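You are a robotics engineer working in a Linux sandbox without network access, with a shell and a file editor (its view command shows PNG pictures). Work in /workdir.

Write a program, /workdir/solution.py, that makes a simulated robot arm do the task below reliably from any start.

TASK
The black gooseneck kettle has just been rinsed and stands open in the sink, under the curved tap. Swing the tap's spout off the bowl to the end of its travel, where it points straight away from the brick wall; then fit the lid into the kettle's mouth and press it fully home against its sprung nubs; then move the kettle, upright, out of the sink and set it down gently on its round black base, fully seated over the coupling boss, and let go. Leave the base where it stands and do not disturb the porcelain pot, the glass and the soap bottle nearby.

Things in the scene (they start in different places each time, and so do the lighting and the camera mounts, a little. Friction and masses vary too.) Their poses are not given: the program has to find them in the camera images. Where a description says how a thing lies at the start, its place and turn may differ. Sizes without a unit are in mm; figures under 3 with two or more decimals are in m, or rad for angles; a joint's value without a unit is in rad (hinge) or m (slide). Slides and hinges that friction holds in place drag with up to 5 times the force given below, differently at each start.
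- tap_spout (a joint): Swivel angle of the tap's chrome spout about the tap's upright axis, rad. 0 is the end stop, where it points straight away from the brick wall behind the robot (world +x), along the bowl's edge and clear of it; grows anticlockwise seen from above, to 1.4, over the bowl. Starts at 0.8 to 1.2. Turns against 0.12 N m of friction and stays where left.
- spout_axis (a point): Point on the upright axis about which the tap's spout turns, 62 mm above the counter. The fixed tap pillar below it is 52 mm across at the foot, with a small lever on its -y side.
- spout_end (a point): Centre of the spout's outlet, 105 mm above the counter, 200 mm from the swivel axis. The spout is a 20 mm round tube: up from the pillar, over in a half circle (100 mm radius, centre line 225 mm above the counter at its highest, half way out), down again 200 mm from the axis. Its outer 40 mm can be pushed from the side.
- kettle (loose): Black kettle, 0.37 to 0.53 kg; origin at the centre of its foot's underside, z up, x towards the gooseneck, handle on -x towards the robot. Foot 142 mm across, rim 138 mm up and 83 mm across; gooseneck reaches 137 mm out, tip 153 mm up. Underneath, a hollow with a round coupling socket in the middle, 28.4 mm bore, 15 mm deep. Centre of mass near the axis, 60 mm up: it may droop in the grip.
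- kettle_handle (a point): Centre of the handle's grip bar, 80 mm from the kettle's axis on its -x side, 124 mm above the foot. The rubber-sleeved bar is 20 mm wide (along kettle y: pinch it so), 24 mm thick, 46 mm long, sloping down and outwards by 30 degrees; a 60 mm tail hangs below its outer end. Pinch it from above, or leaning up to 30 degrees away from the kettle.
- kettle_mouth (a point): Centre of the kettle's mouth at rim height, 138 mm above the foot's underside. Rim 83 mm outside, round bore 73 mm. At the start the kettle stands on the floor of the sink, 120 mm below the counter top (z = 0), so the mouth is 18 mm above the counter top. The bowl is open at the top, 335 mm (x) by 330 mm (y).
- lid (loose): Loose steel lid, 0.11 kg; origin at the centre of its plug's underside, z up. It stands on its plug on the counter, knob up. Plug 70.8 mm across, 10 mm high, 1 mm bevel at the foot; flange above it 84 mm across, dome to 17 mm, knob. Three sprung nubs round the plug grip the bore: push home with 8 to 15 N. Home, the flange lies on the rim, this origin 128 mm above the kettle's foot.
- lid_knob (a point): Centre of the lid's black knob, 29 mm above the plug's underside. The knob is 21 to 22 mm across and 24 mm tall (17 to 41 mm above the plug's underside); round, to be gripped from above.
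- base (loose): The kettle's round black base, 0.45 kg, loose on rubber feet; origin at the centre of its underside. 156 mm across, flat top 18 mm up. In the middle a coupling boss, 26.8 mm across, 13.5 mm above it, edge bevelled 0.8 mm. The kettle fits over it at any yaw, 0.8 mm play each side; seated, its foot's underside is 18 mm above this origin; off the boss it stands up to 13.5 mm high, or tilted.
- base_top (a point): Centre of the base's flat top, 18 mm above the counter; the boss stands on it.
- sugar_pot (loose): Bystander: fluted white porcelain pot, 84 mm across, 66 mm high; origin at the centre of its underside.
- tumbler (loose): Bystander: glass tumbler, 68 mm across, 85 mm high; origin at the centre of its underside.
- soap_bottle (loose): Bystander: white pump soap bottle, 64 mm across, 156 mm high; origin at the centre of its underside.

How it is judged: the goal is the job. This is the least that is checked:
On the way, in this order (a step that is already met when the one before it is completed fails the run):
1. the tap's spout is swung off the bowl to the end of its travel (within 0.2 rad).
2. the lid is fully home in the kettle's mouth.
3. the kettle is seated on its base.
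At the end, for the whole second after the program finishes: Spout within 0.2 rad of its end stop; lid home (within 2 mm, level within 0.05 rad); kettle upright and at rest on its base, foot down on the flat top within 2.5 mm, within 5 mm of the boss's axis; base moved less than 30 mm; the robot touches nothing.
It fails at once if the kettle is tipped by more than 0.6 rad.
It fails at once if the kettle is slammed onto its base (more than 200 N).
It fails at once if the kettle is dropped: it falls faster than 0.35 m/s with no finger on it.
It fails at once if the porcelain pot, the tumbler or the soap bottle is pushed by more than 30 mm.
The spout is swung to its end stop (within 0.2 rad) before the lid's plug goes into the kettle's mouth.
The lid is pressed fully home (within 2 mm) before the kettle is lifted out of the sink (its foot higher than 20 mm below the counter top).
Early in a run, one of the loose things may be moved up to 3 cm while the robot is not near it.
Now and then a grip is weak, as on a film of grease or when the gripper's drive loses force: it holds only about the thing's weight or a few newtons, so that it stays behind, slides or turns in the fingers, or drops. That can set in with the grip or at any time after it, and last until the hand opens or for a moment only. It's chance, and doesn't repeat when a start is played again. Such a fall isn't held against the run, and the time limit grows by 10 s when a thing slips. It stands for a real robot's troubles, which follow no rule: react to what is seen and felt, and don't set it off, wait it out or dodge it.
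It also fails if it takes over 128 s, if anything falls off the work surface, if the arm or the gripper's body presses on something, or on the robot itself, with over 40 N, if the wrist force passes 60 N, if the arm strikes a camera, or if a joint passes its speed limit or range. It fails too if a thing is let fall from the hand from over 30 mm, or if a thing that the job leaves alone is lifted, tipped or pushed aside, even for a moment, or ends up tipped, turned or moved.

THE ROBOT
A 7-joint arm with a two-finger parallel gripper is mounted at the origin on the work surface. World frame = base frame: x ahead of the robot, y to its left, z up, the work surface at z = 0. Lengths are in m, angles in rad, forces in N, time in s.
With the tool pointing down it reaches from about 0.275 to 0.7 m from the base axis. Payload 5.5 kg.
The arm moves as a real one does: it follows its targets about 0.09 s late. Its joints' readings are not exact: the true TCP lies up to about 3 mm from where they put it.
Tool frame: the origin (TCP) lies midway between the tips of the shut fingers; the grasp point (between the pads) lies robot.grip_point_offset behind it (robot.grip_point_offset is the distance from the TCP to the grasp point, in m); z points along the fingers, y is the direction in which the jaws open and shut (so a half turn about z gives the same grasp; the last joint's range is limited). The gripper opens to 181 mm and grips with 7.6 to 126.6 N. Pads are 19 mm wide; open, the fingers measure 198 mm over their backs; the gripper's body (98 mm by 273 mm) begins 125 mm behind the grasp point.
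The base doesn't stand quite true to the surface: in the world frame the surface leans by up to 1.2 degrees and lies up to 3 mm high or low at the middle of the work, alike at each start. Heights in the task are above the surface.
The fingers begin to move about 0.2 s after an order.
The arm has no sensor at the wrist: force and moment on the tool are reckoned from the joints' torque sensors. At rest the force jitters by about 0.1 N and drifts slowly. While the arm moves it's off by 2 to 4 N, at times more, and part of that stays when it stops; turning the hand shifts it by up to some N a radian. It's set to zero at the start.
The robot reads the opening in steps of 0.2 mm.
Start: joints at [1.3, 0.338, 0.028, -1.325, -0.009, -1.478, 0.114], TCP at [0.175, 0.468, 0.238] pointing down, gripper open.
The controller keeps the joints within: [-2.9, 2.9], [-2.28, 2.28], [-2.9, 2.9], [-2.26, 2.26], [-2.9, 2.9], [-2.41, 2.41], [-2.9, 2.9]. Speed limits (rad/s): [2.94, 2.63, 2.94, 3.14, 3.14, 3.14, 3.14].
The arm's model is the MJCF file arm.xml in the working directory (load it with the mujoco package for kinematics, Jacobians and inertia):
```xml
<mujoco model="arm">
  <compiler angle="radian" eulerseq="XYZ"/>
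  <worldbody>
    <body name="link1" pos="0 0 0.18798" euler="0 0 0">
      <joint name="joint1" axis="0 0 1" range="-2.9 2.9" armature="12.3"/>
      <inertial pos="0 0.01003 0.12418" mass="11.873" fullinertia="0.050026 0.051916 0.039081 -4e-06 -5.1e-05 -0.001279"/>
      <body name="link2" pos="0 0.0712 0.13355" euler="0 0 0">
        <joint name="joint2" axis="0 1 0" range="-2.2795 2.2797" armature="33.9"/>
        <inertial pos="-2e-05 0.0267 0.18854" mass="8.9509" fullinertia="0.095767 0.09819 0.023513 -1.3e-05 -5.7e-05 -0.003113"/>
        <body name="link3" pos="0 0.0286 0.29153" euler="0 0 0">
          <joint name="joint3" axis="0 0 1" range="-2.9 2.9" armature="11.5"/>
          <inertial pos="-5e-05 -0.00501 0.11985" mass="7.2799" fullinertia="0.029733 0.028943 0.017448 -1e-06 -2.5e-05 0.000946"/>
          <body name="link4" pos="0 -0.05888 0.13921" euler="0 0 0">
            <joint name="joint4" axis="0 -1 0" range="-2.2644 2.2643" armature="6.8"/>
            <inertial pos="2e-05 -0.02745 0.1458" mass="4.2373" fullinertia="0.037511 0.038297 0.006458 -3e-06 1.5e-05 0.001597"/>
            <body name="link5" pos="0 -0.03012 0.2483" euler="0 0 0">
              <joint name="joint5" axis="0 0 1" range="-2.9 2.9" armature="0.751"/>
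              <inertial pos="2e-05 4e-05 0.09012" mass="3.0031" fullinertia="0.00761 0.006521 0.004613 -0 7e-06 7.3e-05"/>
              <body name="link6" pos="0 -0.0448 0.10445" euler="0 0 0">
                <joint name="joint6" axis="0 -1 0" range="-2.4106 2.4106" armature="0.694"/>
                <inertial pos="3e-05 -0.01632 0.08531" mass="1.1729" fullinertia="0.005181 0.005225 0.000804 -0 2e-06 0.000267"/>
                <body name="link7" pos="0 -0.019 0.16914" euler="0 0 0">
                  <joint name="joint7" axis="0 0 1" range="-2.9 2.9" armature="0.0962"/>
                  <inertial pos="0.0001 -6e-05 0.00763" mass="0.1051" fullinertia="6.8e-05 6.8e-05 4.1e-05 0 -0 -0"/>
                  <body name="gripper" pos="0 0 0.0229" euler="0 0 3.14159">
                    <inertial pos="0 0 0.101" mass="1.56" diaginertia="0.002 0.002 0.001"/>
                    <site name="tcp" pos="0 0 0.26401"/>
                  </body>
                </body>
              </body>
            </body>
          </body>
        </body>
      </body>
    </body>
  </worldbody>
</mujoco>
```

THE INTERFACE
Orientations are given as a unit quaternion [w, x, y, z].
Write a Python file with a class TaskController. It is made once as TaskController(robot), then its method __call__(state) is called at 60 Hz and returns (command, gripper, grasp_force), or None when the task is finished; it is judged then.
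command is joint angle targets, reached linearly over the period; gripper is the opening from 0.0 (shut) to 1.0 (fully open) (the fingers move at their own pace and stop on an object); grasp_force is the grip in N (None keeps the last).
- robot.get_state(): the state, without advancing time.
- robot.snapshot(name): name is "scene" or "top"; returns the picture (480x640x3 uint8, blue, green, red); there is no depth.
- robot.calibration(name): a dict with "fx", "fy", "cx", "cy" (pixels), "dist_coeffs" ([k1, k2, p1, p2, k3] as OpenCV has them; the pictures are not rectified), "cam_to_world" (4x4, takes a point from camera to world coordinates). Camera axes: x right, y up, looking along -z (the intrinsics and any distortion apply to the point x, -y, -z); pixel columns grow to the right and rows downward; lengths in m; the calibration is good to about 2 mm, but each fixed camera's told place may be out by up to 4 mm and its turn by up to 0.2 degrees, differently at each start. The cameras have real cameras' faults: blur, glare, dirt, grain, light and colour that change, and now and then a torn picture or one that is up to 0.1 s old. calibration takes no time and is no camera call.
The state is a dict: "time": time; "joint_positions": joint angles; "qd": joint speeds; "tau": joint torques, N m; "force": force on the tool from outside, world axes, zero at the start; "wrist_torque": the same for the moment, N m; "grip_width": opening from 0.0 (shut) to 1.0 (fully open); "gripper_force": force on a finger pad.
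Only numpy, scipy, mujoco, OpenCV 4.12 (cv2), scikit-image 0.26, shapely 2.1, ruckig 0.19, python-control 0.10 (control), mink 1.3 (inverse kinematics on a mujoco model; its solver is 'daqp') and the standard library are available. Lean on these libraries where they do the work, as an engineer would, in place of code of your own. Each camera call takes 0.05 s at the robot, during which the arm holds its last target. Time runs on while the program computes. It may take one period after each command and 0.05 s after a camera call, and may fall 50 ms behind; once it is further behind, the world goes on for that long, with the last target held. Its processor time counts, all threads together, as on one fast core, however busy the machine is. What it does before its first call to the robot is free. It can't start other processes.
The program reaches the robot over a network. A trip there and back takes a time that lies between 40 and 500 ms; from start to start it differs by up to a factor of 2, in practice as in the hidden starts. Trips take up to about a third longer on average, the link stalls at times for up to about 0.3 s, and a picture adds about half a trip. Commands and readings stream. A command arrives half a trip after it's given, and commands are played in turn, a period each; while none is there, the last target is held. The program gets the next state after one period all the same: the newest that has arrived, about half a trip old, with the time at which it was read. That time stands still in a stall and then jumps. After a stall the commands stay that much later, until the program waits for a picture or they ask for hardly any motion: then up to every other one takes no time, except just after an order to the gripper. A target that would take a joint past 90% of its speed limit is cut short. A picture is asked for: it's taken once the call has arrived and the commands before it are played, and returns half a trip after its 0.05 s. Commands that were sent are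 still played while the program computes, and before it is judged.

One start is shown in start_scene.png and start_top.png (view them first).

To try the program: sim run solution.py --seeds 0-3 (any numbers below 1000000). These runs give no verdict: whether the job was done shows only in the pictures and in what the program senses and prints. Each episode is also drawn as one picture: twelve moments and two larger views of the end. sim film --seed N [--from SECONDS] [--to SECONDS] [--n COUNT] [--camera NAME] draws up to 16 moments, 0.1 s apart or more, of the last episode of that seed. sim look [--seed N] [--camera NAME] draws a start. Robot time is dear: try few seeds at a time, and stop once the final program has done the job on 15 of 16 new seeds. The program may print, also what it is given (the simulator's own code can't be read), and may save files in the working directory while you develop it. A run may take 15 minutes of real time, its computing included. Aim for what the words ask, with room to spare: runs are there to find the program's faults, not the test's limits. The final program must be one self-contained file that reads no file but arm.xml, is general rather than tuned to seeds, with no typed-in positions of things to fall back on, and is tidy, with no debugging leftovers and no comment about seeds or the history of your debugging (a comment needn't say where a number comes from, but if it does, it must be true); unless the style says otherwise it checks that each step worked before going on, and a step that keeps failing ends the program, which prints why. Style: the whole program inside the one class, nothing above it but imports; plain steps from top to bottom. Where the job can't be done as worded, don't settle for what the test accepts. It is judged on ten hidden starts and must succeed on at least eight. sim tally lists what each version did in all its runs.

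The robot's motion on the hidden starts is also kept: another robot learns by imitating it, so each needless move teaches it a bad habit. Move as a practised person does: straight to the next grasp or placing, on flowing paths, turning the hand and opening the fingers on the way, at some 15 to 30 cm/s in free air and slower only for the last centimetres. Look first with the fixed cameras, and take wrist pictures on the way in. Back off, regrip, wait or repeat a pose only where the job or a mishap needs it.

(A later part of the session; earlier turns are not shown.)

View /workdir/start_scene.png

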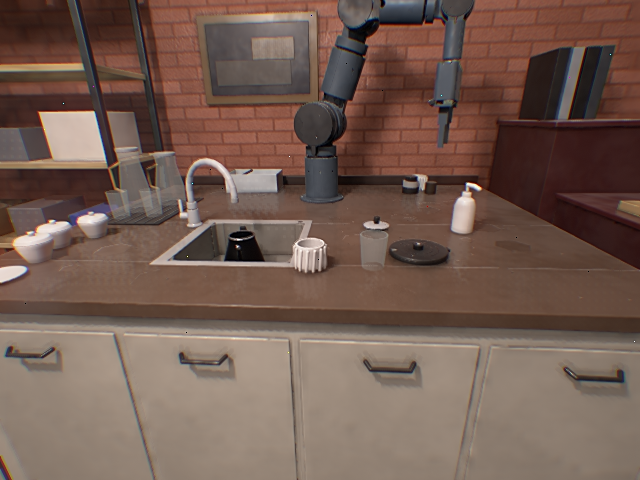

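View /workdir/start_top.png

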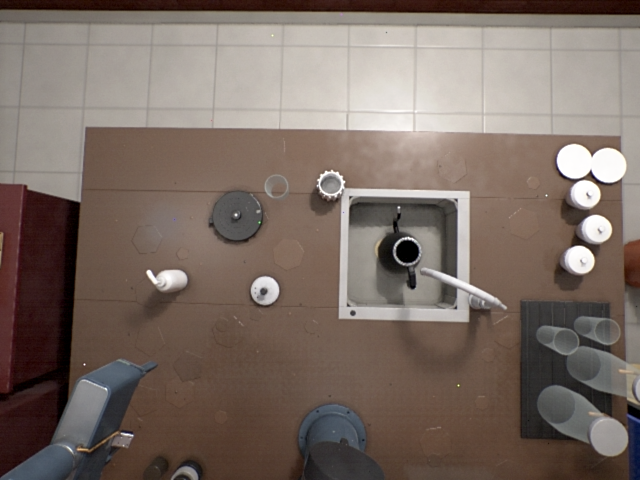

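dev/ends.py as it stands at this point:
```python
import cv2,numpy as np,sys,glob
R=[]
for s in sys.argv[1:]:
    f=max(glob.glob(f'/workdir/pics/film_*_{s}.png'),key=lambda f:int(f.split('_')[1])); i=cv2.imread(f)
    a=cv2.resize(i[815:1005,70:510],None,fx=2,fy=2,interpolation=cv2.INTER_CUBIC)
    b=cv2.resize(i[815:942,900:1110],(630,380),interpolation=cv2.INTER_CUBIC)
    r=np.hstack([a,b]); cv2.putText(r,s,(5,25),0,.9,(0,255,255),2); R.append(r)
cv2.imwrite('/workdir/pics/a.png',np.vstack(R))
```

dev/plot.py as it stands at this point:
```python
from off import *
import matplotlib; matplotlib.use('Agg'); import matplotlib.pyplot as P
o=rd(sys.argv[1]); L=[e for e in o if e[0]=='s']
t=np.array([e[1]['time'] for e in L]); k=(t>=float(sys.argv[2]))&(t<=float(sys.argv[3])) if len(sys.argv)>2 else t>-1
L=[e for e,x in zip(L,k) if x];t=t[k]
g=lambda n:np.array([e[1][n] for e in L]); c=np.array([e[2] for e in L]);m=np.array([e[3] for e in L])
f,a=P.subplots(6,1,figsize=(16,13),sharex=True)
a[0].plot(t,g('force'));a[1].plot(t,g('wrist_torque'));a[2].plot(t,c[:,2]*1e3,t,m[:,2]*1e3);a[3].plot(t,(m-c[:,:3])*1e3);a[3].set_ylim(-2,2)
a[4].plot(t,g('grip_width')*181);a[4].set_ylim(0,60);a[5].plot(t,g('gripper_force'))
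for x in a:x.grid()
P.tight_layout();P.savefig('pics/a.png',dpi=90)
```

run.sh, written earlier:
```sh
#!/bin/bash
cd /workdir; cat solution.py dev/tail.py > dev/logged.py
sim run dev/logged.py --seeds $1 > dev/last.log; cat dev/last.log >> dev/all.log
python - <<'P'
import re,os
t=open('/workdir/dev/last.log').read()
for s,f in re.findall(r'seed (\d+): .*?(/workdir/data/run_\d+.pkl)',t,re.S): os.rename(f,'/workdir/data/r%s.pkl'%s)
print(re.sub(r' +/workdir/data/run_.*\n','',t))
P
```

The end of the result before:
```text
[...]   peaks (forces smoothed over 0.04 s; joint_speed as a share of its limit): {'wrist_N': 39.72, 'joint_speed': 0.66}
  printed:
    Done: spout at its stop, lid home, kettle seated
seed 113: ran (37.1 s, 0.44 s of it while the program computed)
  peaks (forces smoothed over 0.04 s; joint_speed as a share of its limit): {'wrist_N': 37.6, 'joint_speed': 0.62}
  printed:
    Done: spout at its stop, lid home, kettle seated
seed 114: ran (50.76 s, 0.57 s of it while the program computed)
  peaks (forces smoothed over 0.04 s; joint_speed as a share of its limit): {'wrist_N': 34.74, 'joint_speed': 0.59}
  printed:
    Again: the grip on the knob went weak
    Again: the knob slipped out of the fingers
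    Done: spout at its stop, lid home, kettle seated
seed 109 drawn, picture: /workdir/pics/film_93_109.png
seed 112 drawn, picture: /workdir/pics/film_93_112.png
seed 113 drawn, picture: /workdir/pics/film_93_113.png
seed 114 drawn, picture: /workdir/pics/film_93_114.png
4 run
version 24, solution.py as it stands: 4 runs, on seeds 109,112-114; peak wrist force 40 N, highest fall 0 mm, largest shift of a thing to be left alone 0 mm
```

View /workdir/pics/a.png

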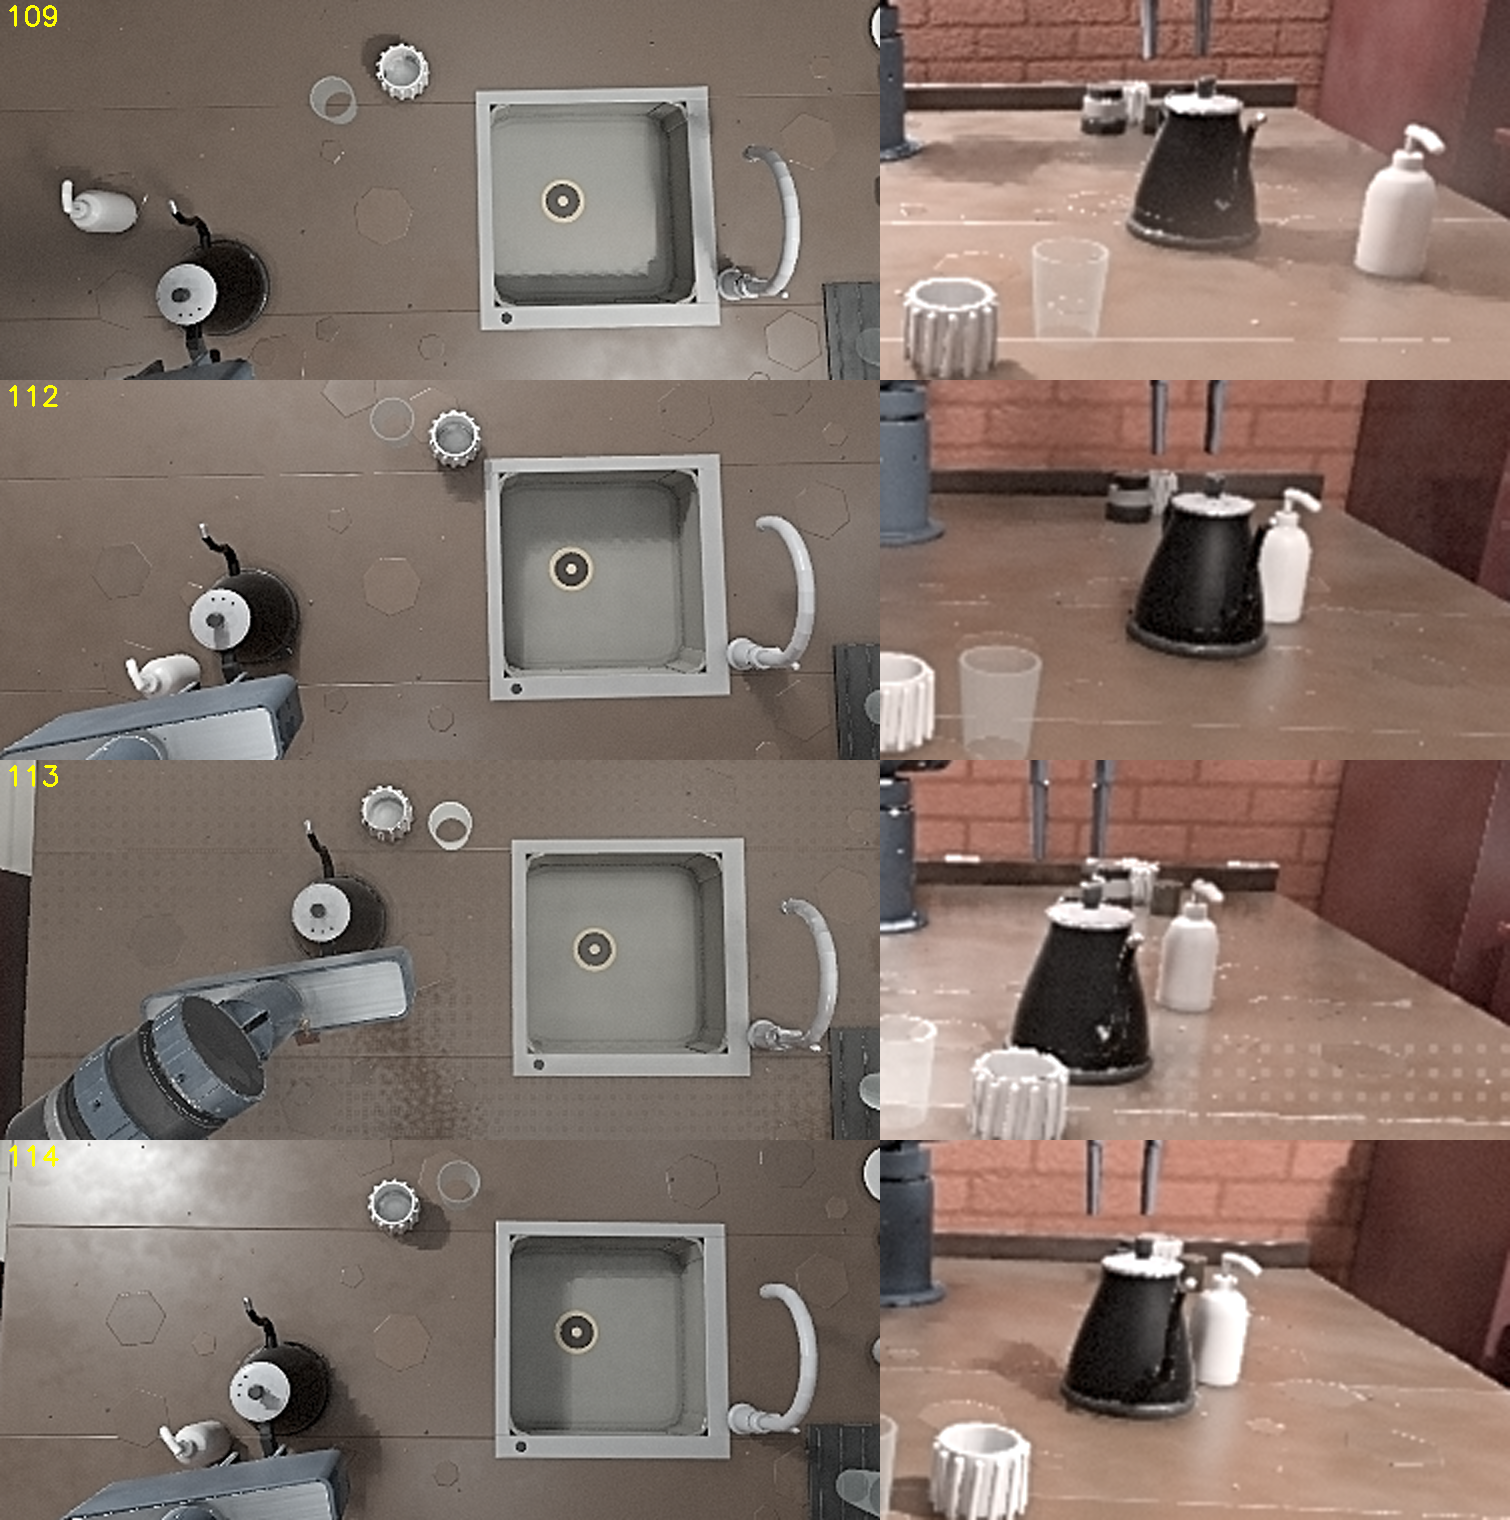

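```bash
cd /workdir && sim run solution.py --seeds 115-118; python dev/ends.py 115 116 117 118; sim tally | tail -1
```

View /workdir/pics/a.png

```text
seed 115: ran (62.08 s, 0.56 s of it while the program computed)
  peaks (forces smoothed over 0.04 s; joint_speed as a share of its limit): {'wrist_N': 38.46, 'joint_speed': 0.62}
  printed:
    Again: the lid caught on the rim
    Again: the lid caught on the rim
    Done: spout at its stop, lid home, kettle seated
seed 116: stopped at 31.72 s: the force at the wrist passed 60 N (31.72 s, 0.42 s of it while the program computed)
  peaks (forces smoothed over 0.04 s; joint_speed as a share of its limit): {'wrist_N': 60.95, 'joint_speed': 0.55}
seed 117: ran (36.64 s, 0.43 s of it while the program computed)
  peaks (forces smoothed over 0.04 s; joint_speed as a share of its limit): {'wrist_N': 35.42, 'joint_speed': 0.65}
  printed:
    Done: spout at its stop, lid home, kettle seated
seed 118: stopped at 13.79 s: the arm or the gripper's body pressed on something with over 40 N (13.79 s, 0.35 s of it while the program computed)
  peaks (forces smoothed over 0.04 s; joint_speed as a share of its limit): {'wrist_N': 65.47, 'joint_speed': 0.66}
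seed 115 drawn, picture: /workdir/pics/film_97_115.png
seed 116 drawn, picture: /workdir/pics/film_97_116.png
seed 117 drawn, picture: /workdir/pics/film_97_117.png
seed 118 drawn, picture: /workdir/pics/film_97_118.png
4 run
version 24, solution.py as it stands: 8 runs, on seeds 109,112-118; peak wrist force 66 N, highest fall 4 mm, largest shift of a thing to be left alone 0 mm
```

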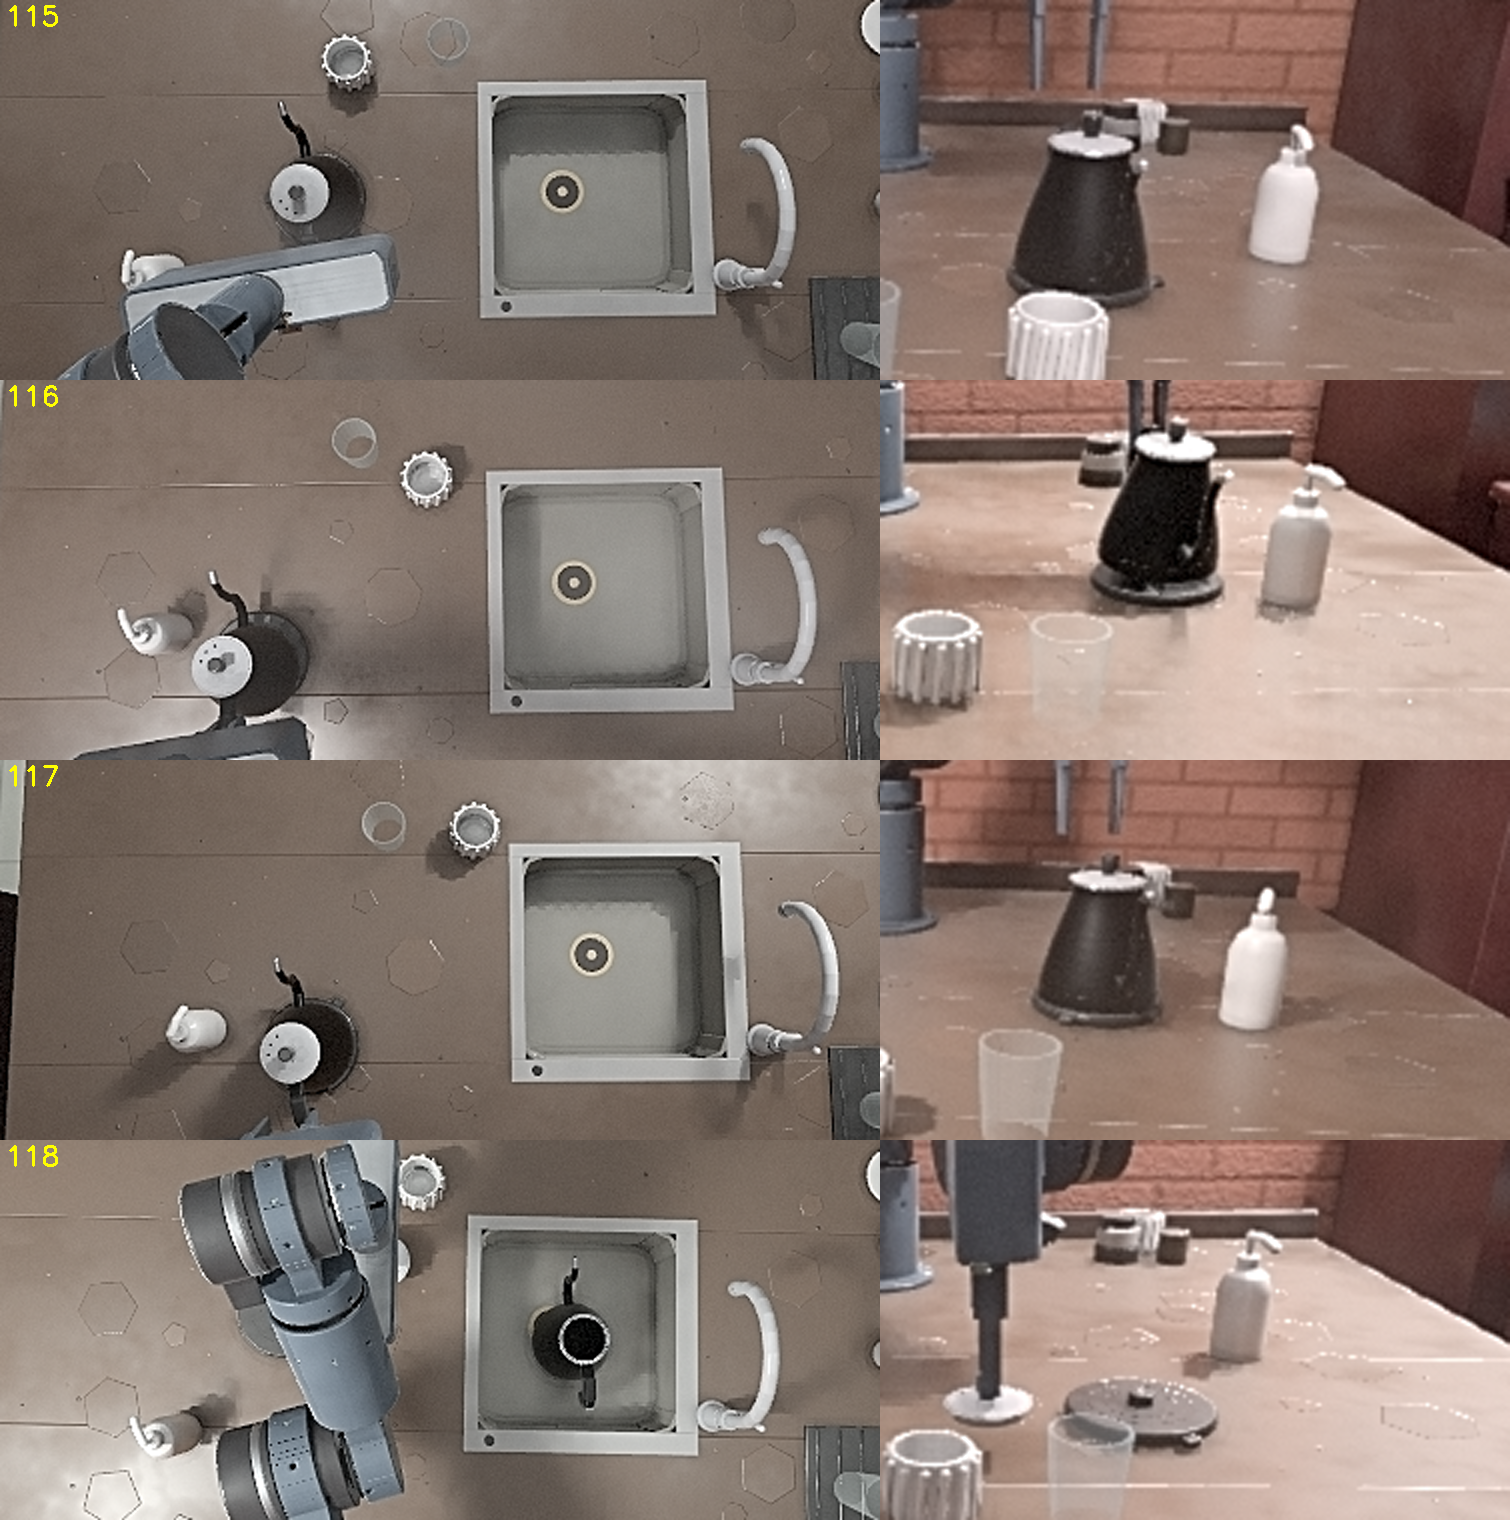

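```bash
cd /workdir && sim film --seed 118 --from 11.5 --to 13.8 --n 12 --camera scene; sim film --seed 116 --from 24.5 --to 31.8 --n 16 --camera scene; sim film --seed 115 --from 14 --to 21 --n 16 --camera scene
```

View /workdir/pics/film_97_118.png

View /workdir/pics/part_8_116.png

```text
picture: /workdir/pics/part_7_118.png
picture: /workdir/pics/part_8_116.png
picture: /workdir/pics/part_9_115.png
```

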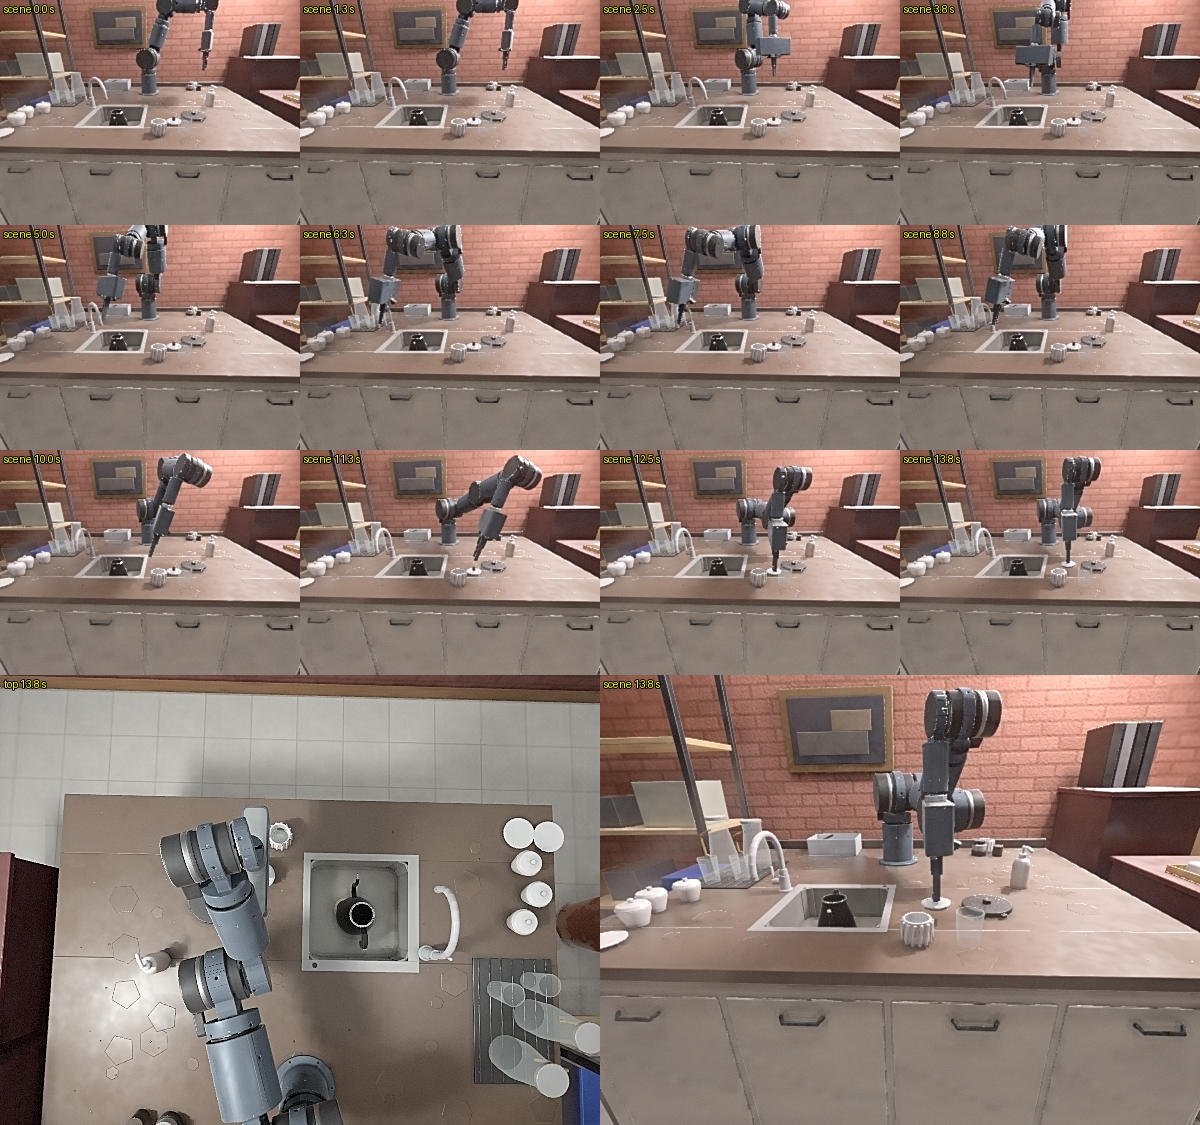

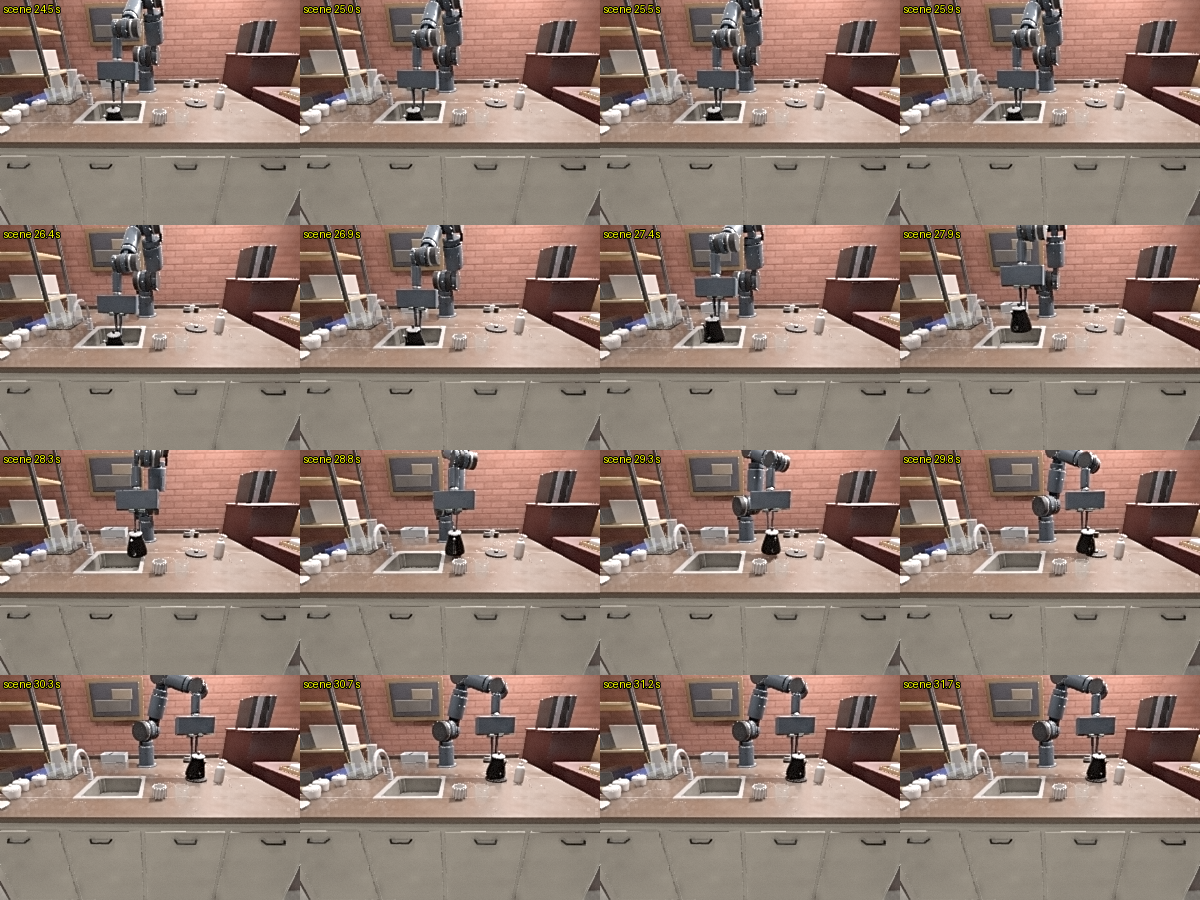

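```bash
cd /workdir && sim film --seed 116 --from 26.4 --to 31.6 --n 16 --camera top; sim film --seed 116 --from 27.4 --to 30.7 --n 2 --camera scene; python - <<'E'
import cv2,numpy as np
print(cv2.imread('pics/part_11_116.png').shape)
i=cv2.imread('pics/part_8_116.png');T=[]
for k,(u,v) in enumerate([(115,110),(112,110),(113,110),(114,110),(114,110),(114,110),(113,102),(120,95),(136,95),(155,95),(171,95),(186,95),(195,95),(196,95),(196,95),(196,95)]):
    f=i[k//4*225:k//4*225+225,k%4*300:k%4*300+300]; T.append(cv2.resize(f[v-25:v+25,u-25:u+25],None,fx=7,fy=7,interpolation=cv2.INTER_CUBIC))
cv2.imwrite('pics/a.png',np.vstack([np.hstack(T[j:j+4]) for j in (4,8,12)]))
E
```

View /workdir/pics/a.png

View /workdir/pics/part_10_116.png

```text
picture: /workdir/pics/part_10_116.png
picture: /workdir/pics/part_11_116.png
(450, 1200, 3)
```

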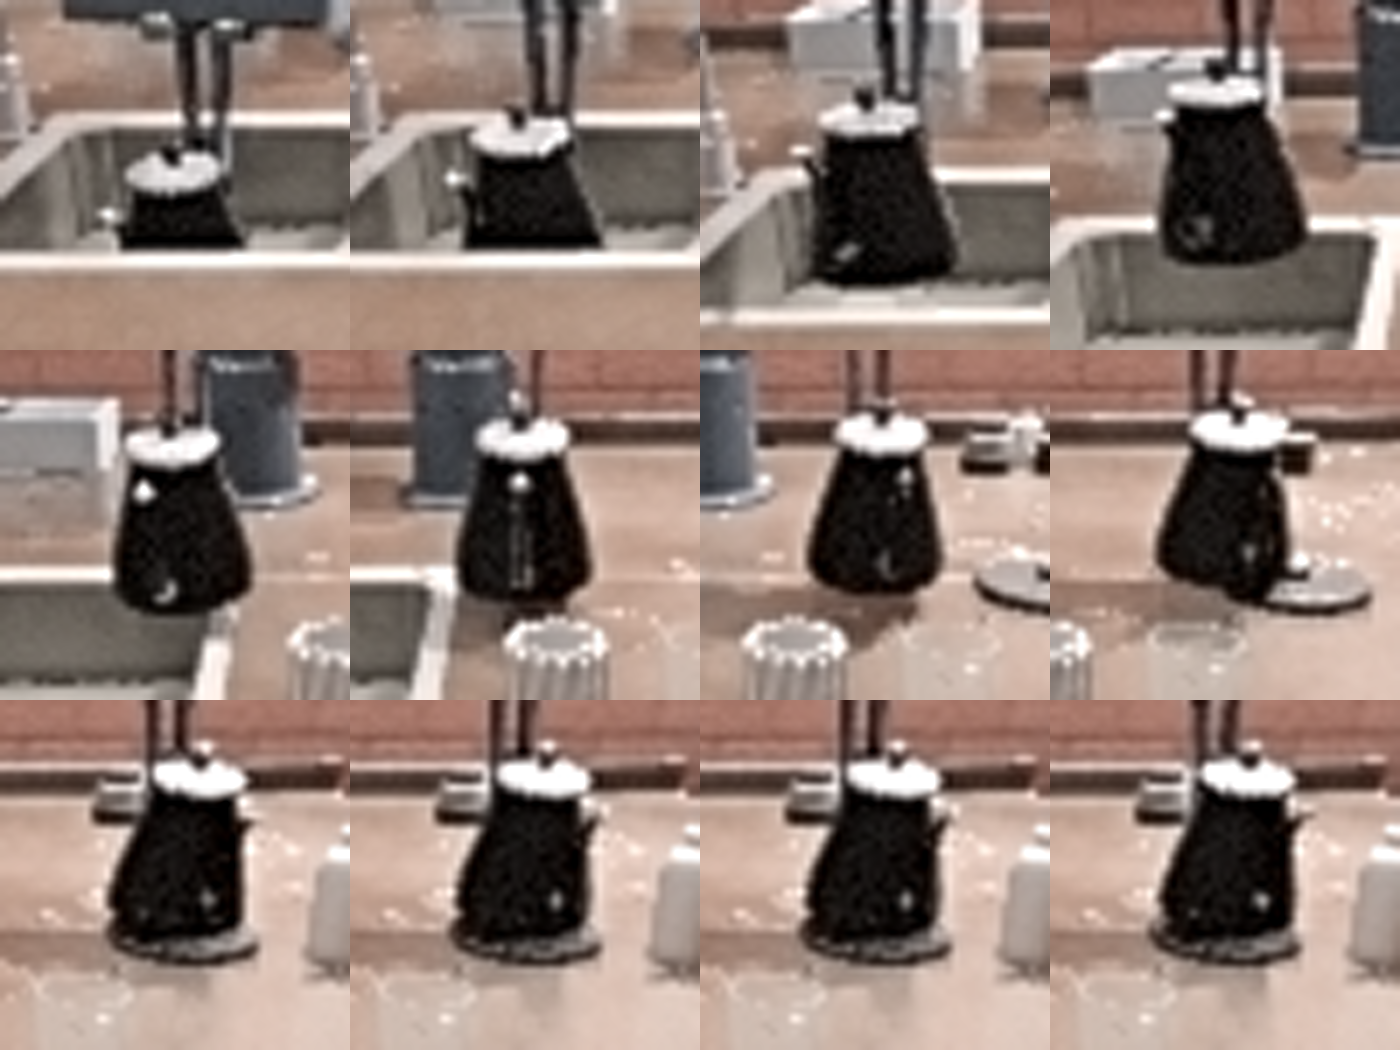

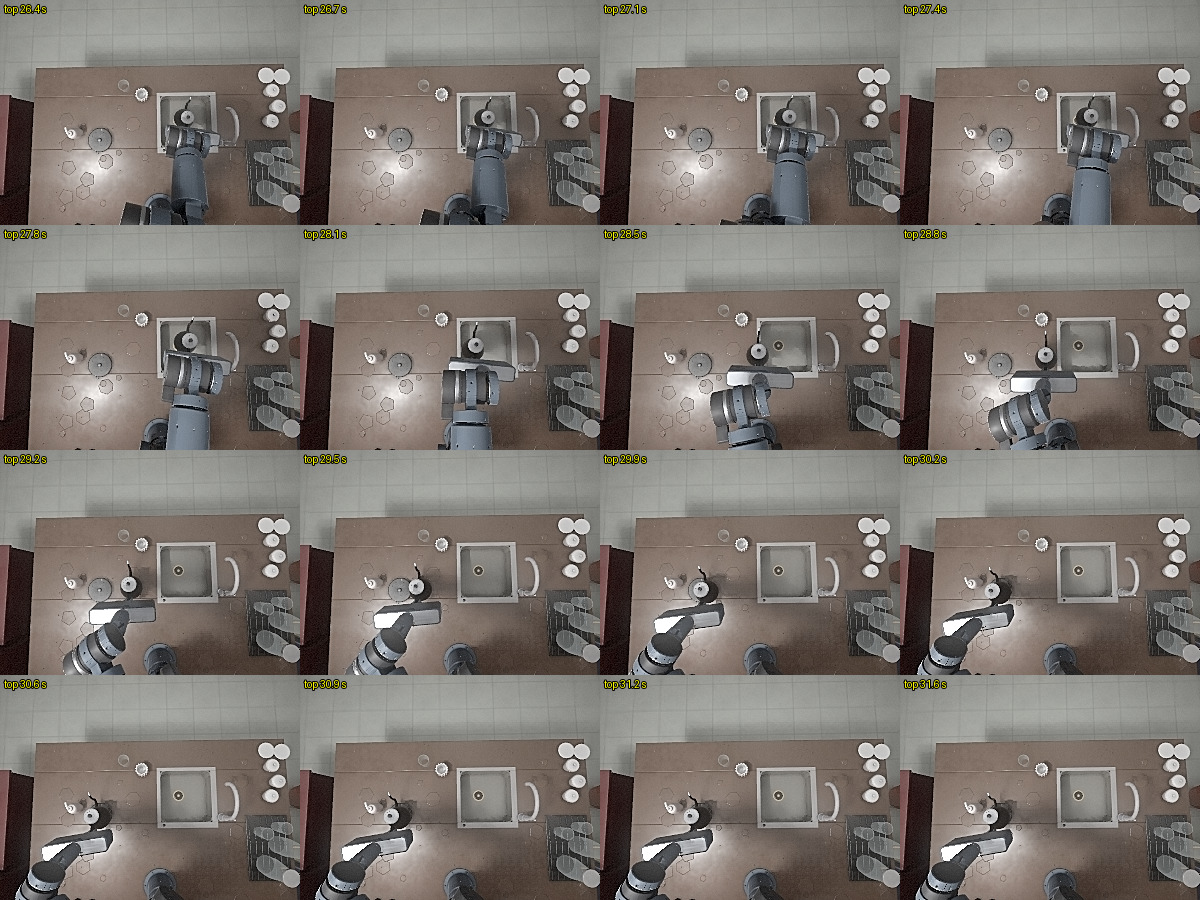

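```bash
cd /workdir && cat > dev/inj.py <<'E'

_Log = TaskController
class TaskController(_Log):
    def seat_kettle(self):
        self.look("scene")
        yield from super().seat_kettle()
E
dev/run.sh 115,116 dev/inj.py; python dev/plot.py 115 13 24
```

View /workdir/pics/a.png

```text
seed 115: ran (49.43 s, 0.51 s of it while the program computed)
  peaks (forces smoothed over 0.04 s; joint_speed as a share of its limit): {'wrist_N': 31.94, 'joint_speed': 0.62}
  printed:
    0.5 survey find_open_kettle [ 580.7 -253.1  120. ] s0.45 q0.62
    0.5 survey <lambda> [496.7 106.1] 11. s0.84 q1.00
    0.5 survey find_base [557.2 254.8] s0.51 q0.37 s0.50 q1.00
    0.5 survey <lambda> [ 428.7 -419.1  820. ] q0.52(dz1.8)
    9.5 spout_is_at_stop <lambda> [ 431.7 -422.1   40. ] 
    9.5 put_lid_on find_loose_lid [496.7 106.1] 0. s0.72 q0.82
    9.5 put_lid_on find_open_kettle [ 580.8 -254.   115. ] s0.43 q0.73
    14.0 tip_lid_in find_held_lid [-0.1 -0.1] s0.63 q0.83 q0.83
    Again: the lid caught on the rim
    19.8 release [580.8   5.8  24.7] load 2.3 
    21.7 put_lid_on find_loose_lid [581.    8.7] 0. s0.78 q0.97
    21.7 put_lid_on find_open_kettle [ 581.4 -257.6  115. ] s0.41 q0.80
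    25.9 tip_lid_in find_held_lid [0.  1.1] s0.63 q0.78 q0.83
    33.1 release [ 581.4 -261.6   30.3] load 24.1 
    36.2 check_lid <lambda> [ 581.  -255.8] [ 579.7 -256. ] 0. False s0.62 q0.75 q0.83 q0.72(dz-0.6)
    36.2 carry_kettle find_base [557.  254.9] s0.51 q0.42 s0.62 q1.00
    41.3 seat_kettle <lambda> [553.8 256.2] 185. s0.78 q1.00
    46.3 release [485.1 240.6 126. ] load 8.4 
    48.0 END [1.1 0.4] s0.78 q1.00
    Done: spout at its stop, lid home, kettle seated
seed 116: ran (48.98 s, 0.58 s of it while the program computed)
  peaks (forces smoothed over 0.04 s; joint_speed as a share of its limit): {'wrist_N': 36.0, 'joint_speed': 0.62}
  printed:
    0.8 survey find_open_kettle [ 570.2 -180.9 -155. ] s0.56 q1.00
    0.8 survey <lambda> [526.8 192.9] 11. s0.87 q1.00
    0.8 survey find_base [432.5 382.8] s0.56 q0.80 s0.64 q0.50
    0.8 survey <lambda> [ 410.2 -394.9 1010. ] q1.00(dz-2.0)
    11.9 spout_is_at_stop <lambda> [ 405.2 -393.9  -10. ] 
    11.9 put_lid_on find_loose_lid [526.6 193.3] 0. s0.68 q0.85
    11.9 put_lid_on find_open_kettle [ 570.1 -180.9 -160. ] s0.54 q1.00
    16.6 tip_lid_in find_held_lid [-1.9  2.2] s0.67 q0.82 q0.82
    22.8 release [ 572.8 -183.9   32.2] load 24.2 
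    Again: the fingers got no firm hold of the handle
    27.5 release [ 495.6 -172.6  -13.1] load 3.4 
    30.8 put_lid_on find_loose_lid [ 570.4 -178.9] 8. s0.11 s0.90 s0.81 q1.00 s0.87 q1.00 s0.86 q1.00
    31.3 mend_lid <lambda> [ 570.4 -178.9] [ 570.7 -179.6] 0. False s0.85 q1.00 q0.92
    31.3 release [526.6 228.6  85.7] load 1.1 
    35.1 check_lid <lambda> [ 570.6 -176.5] [ 570.2 -177.1] 0. False s0.72 q1.00 q0.95
    35.1 carry_kettle find_base [432.9 382.6] s0.49 q0.68 s0.53 q0.55
    40.7 seat_kettle <lambda> [431.7 383.9] 184.9 s0.49 q0.67
    45.7 release [360.5 365.9 126.2] load 8.1 
    47.5 END [1.1 0.3] s0.59 q0.72
    Done: spout at its stop, lid home, kettle seated
seed 115 drawn, picture: /workdir/pics/film_99_115.png
seed 116 drawn, picture: /workdir/pics/film_99_116.png
2 run
```

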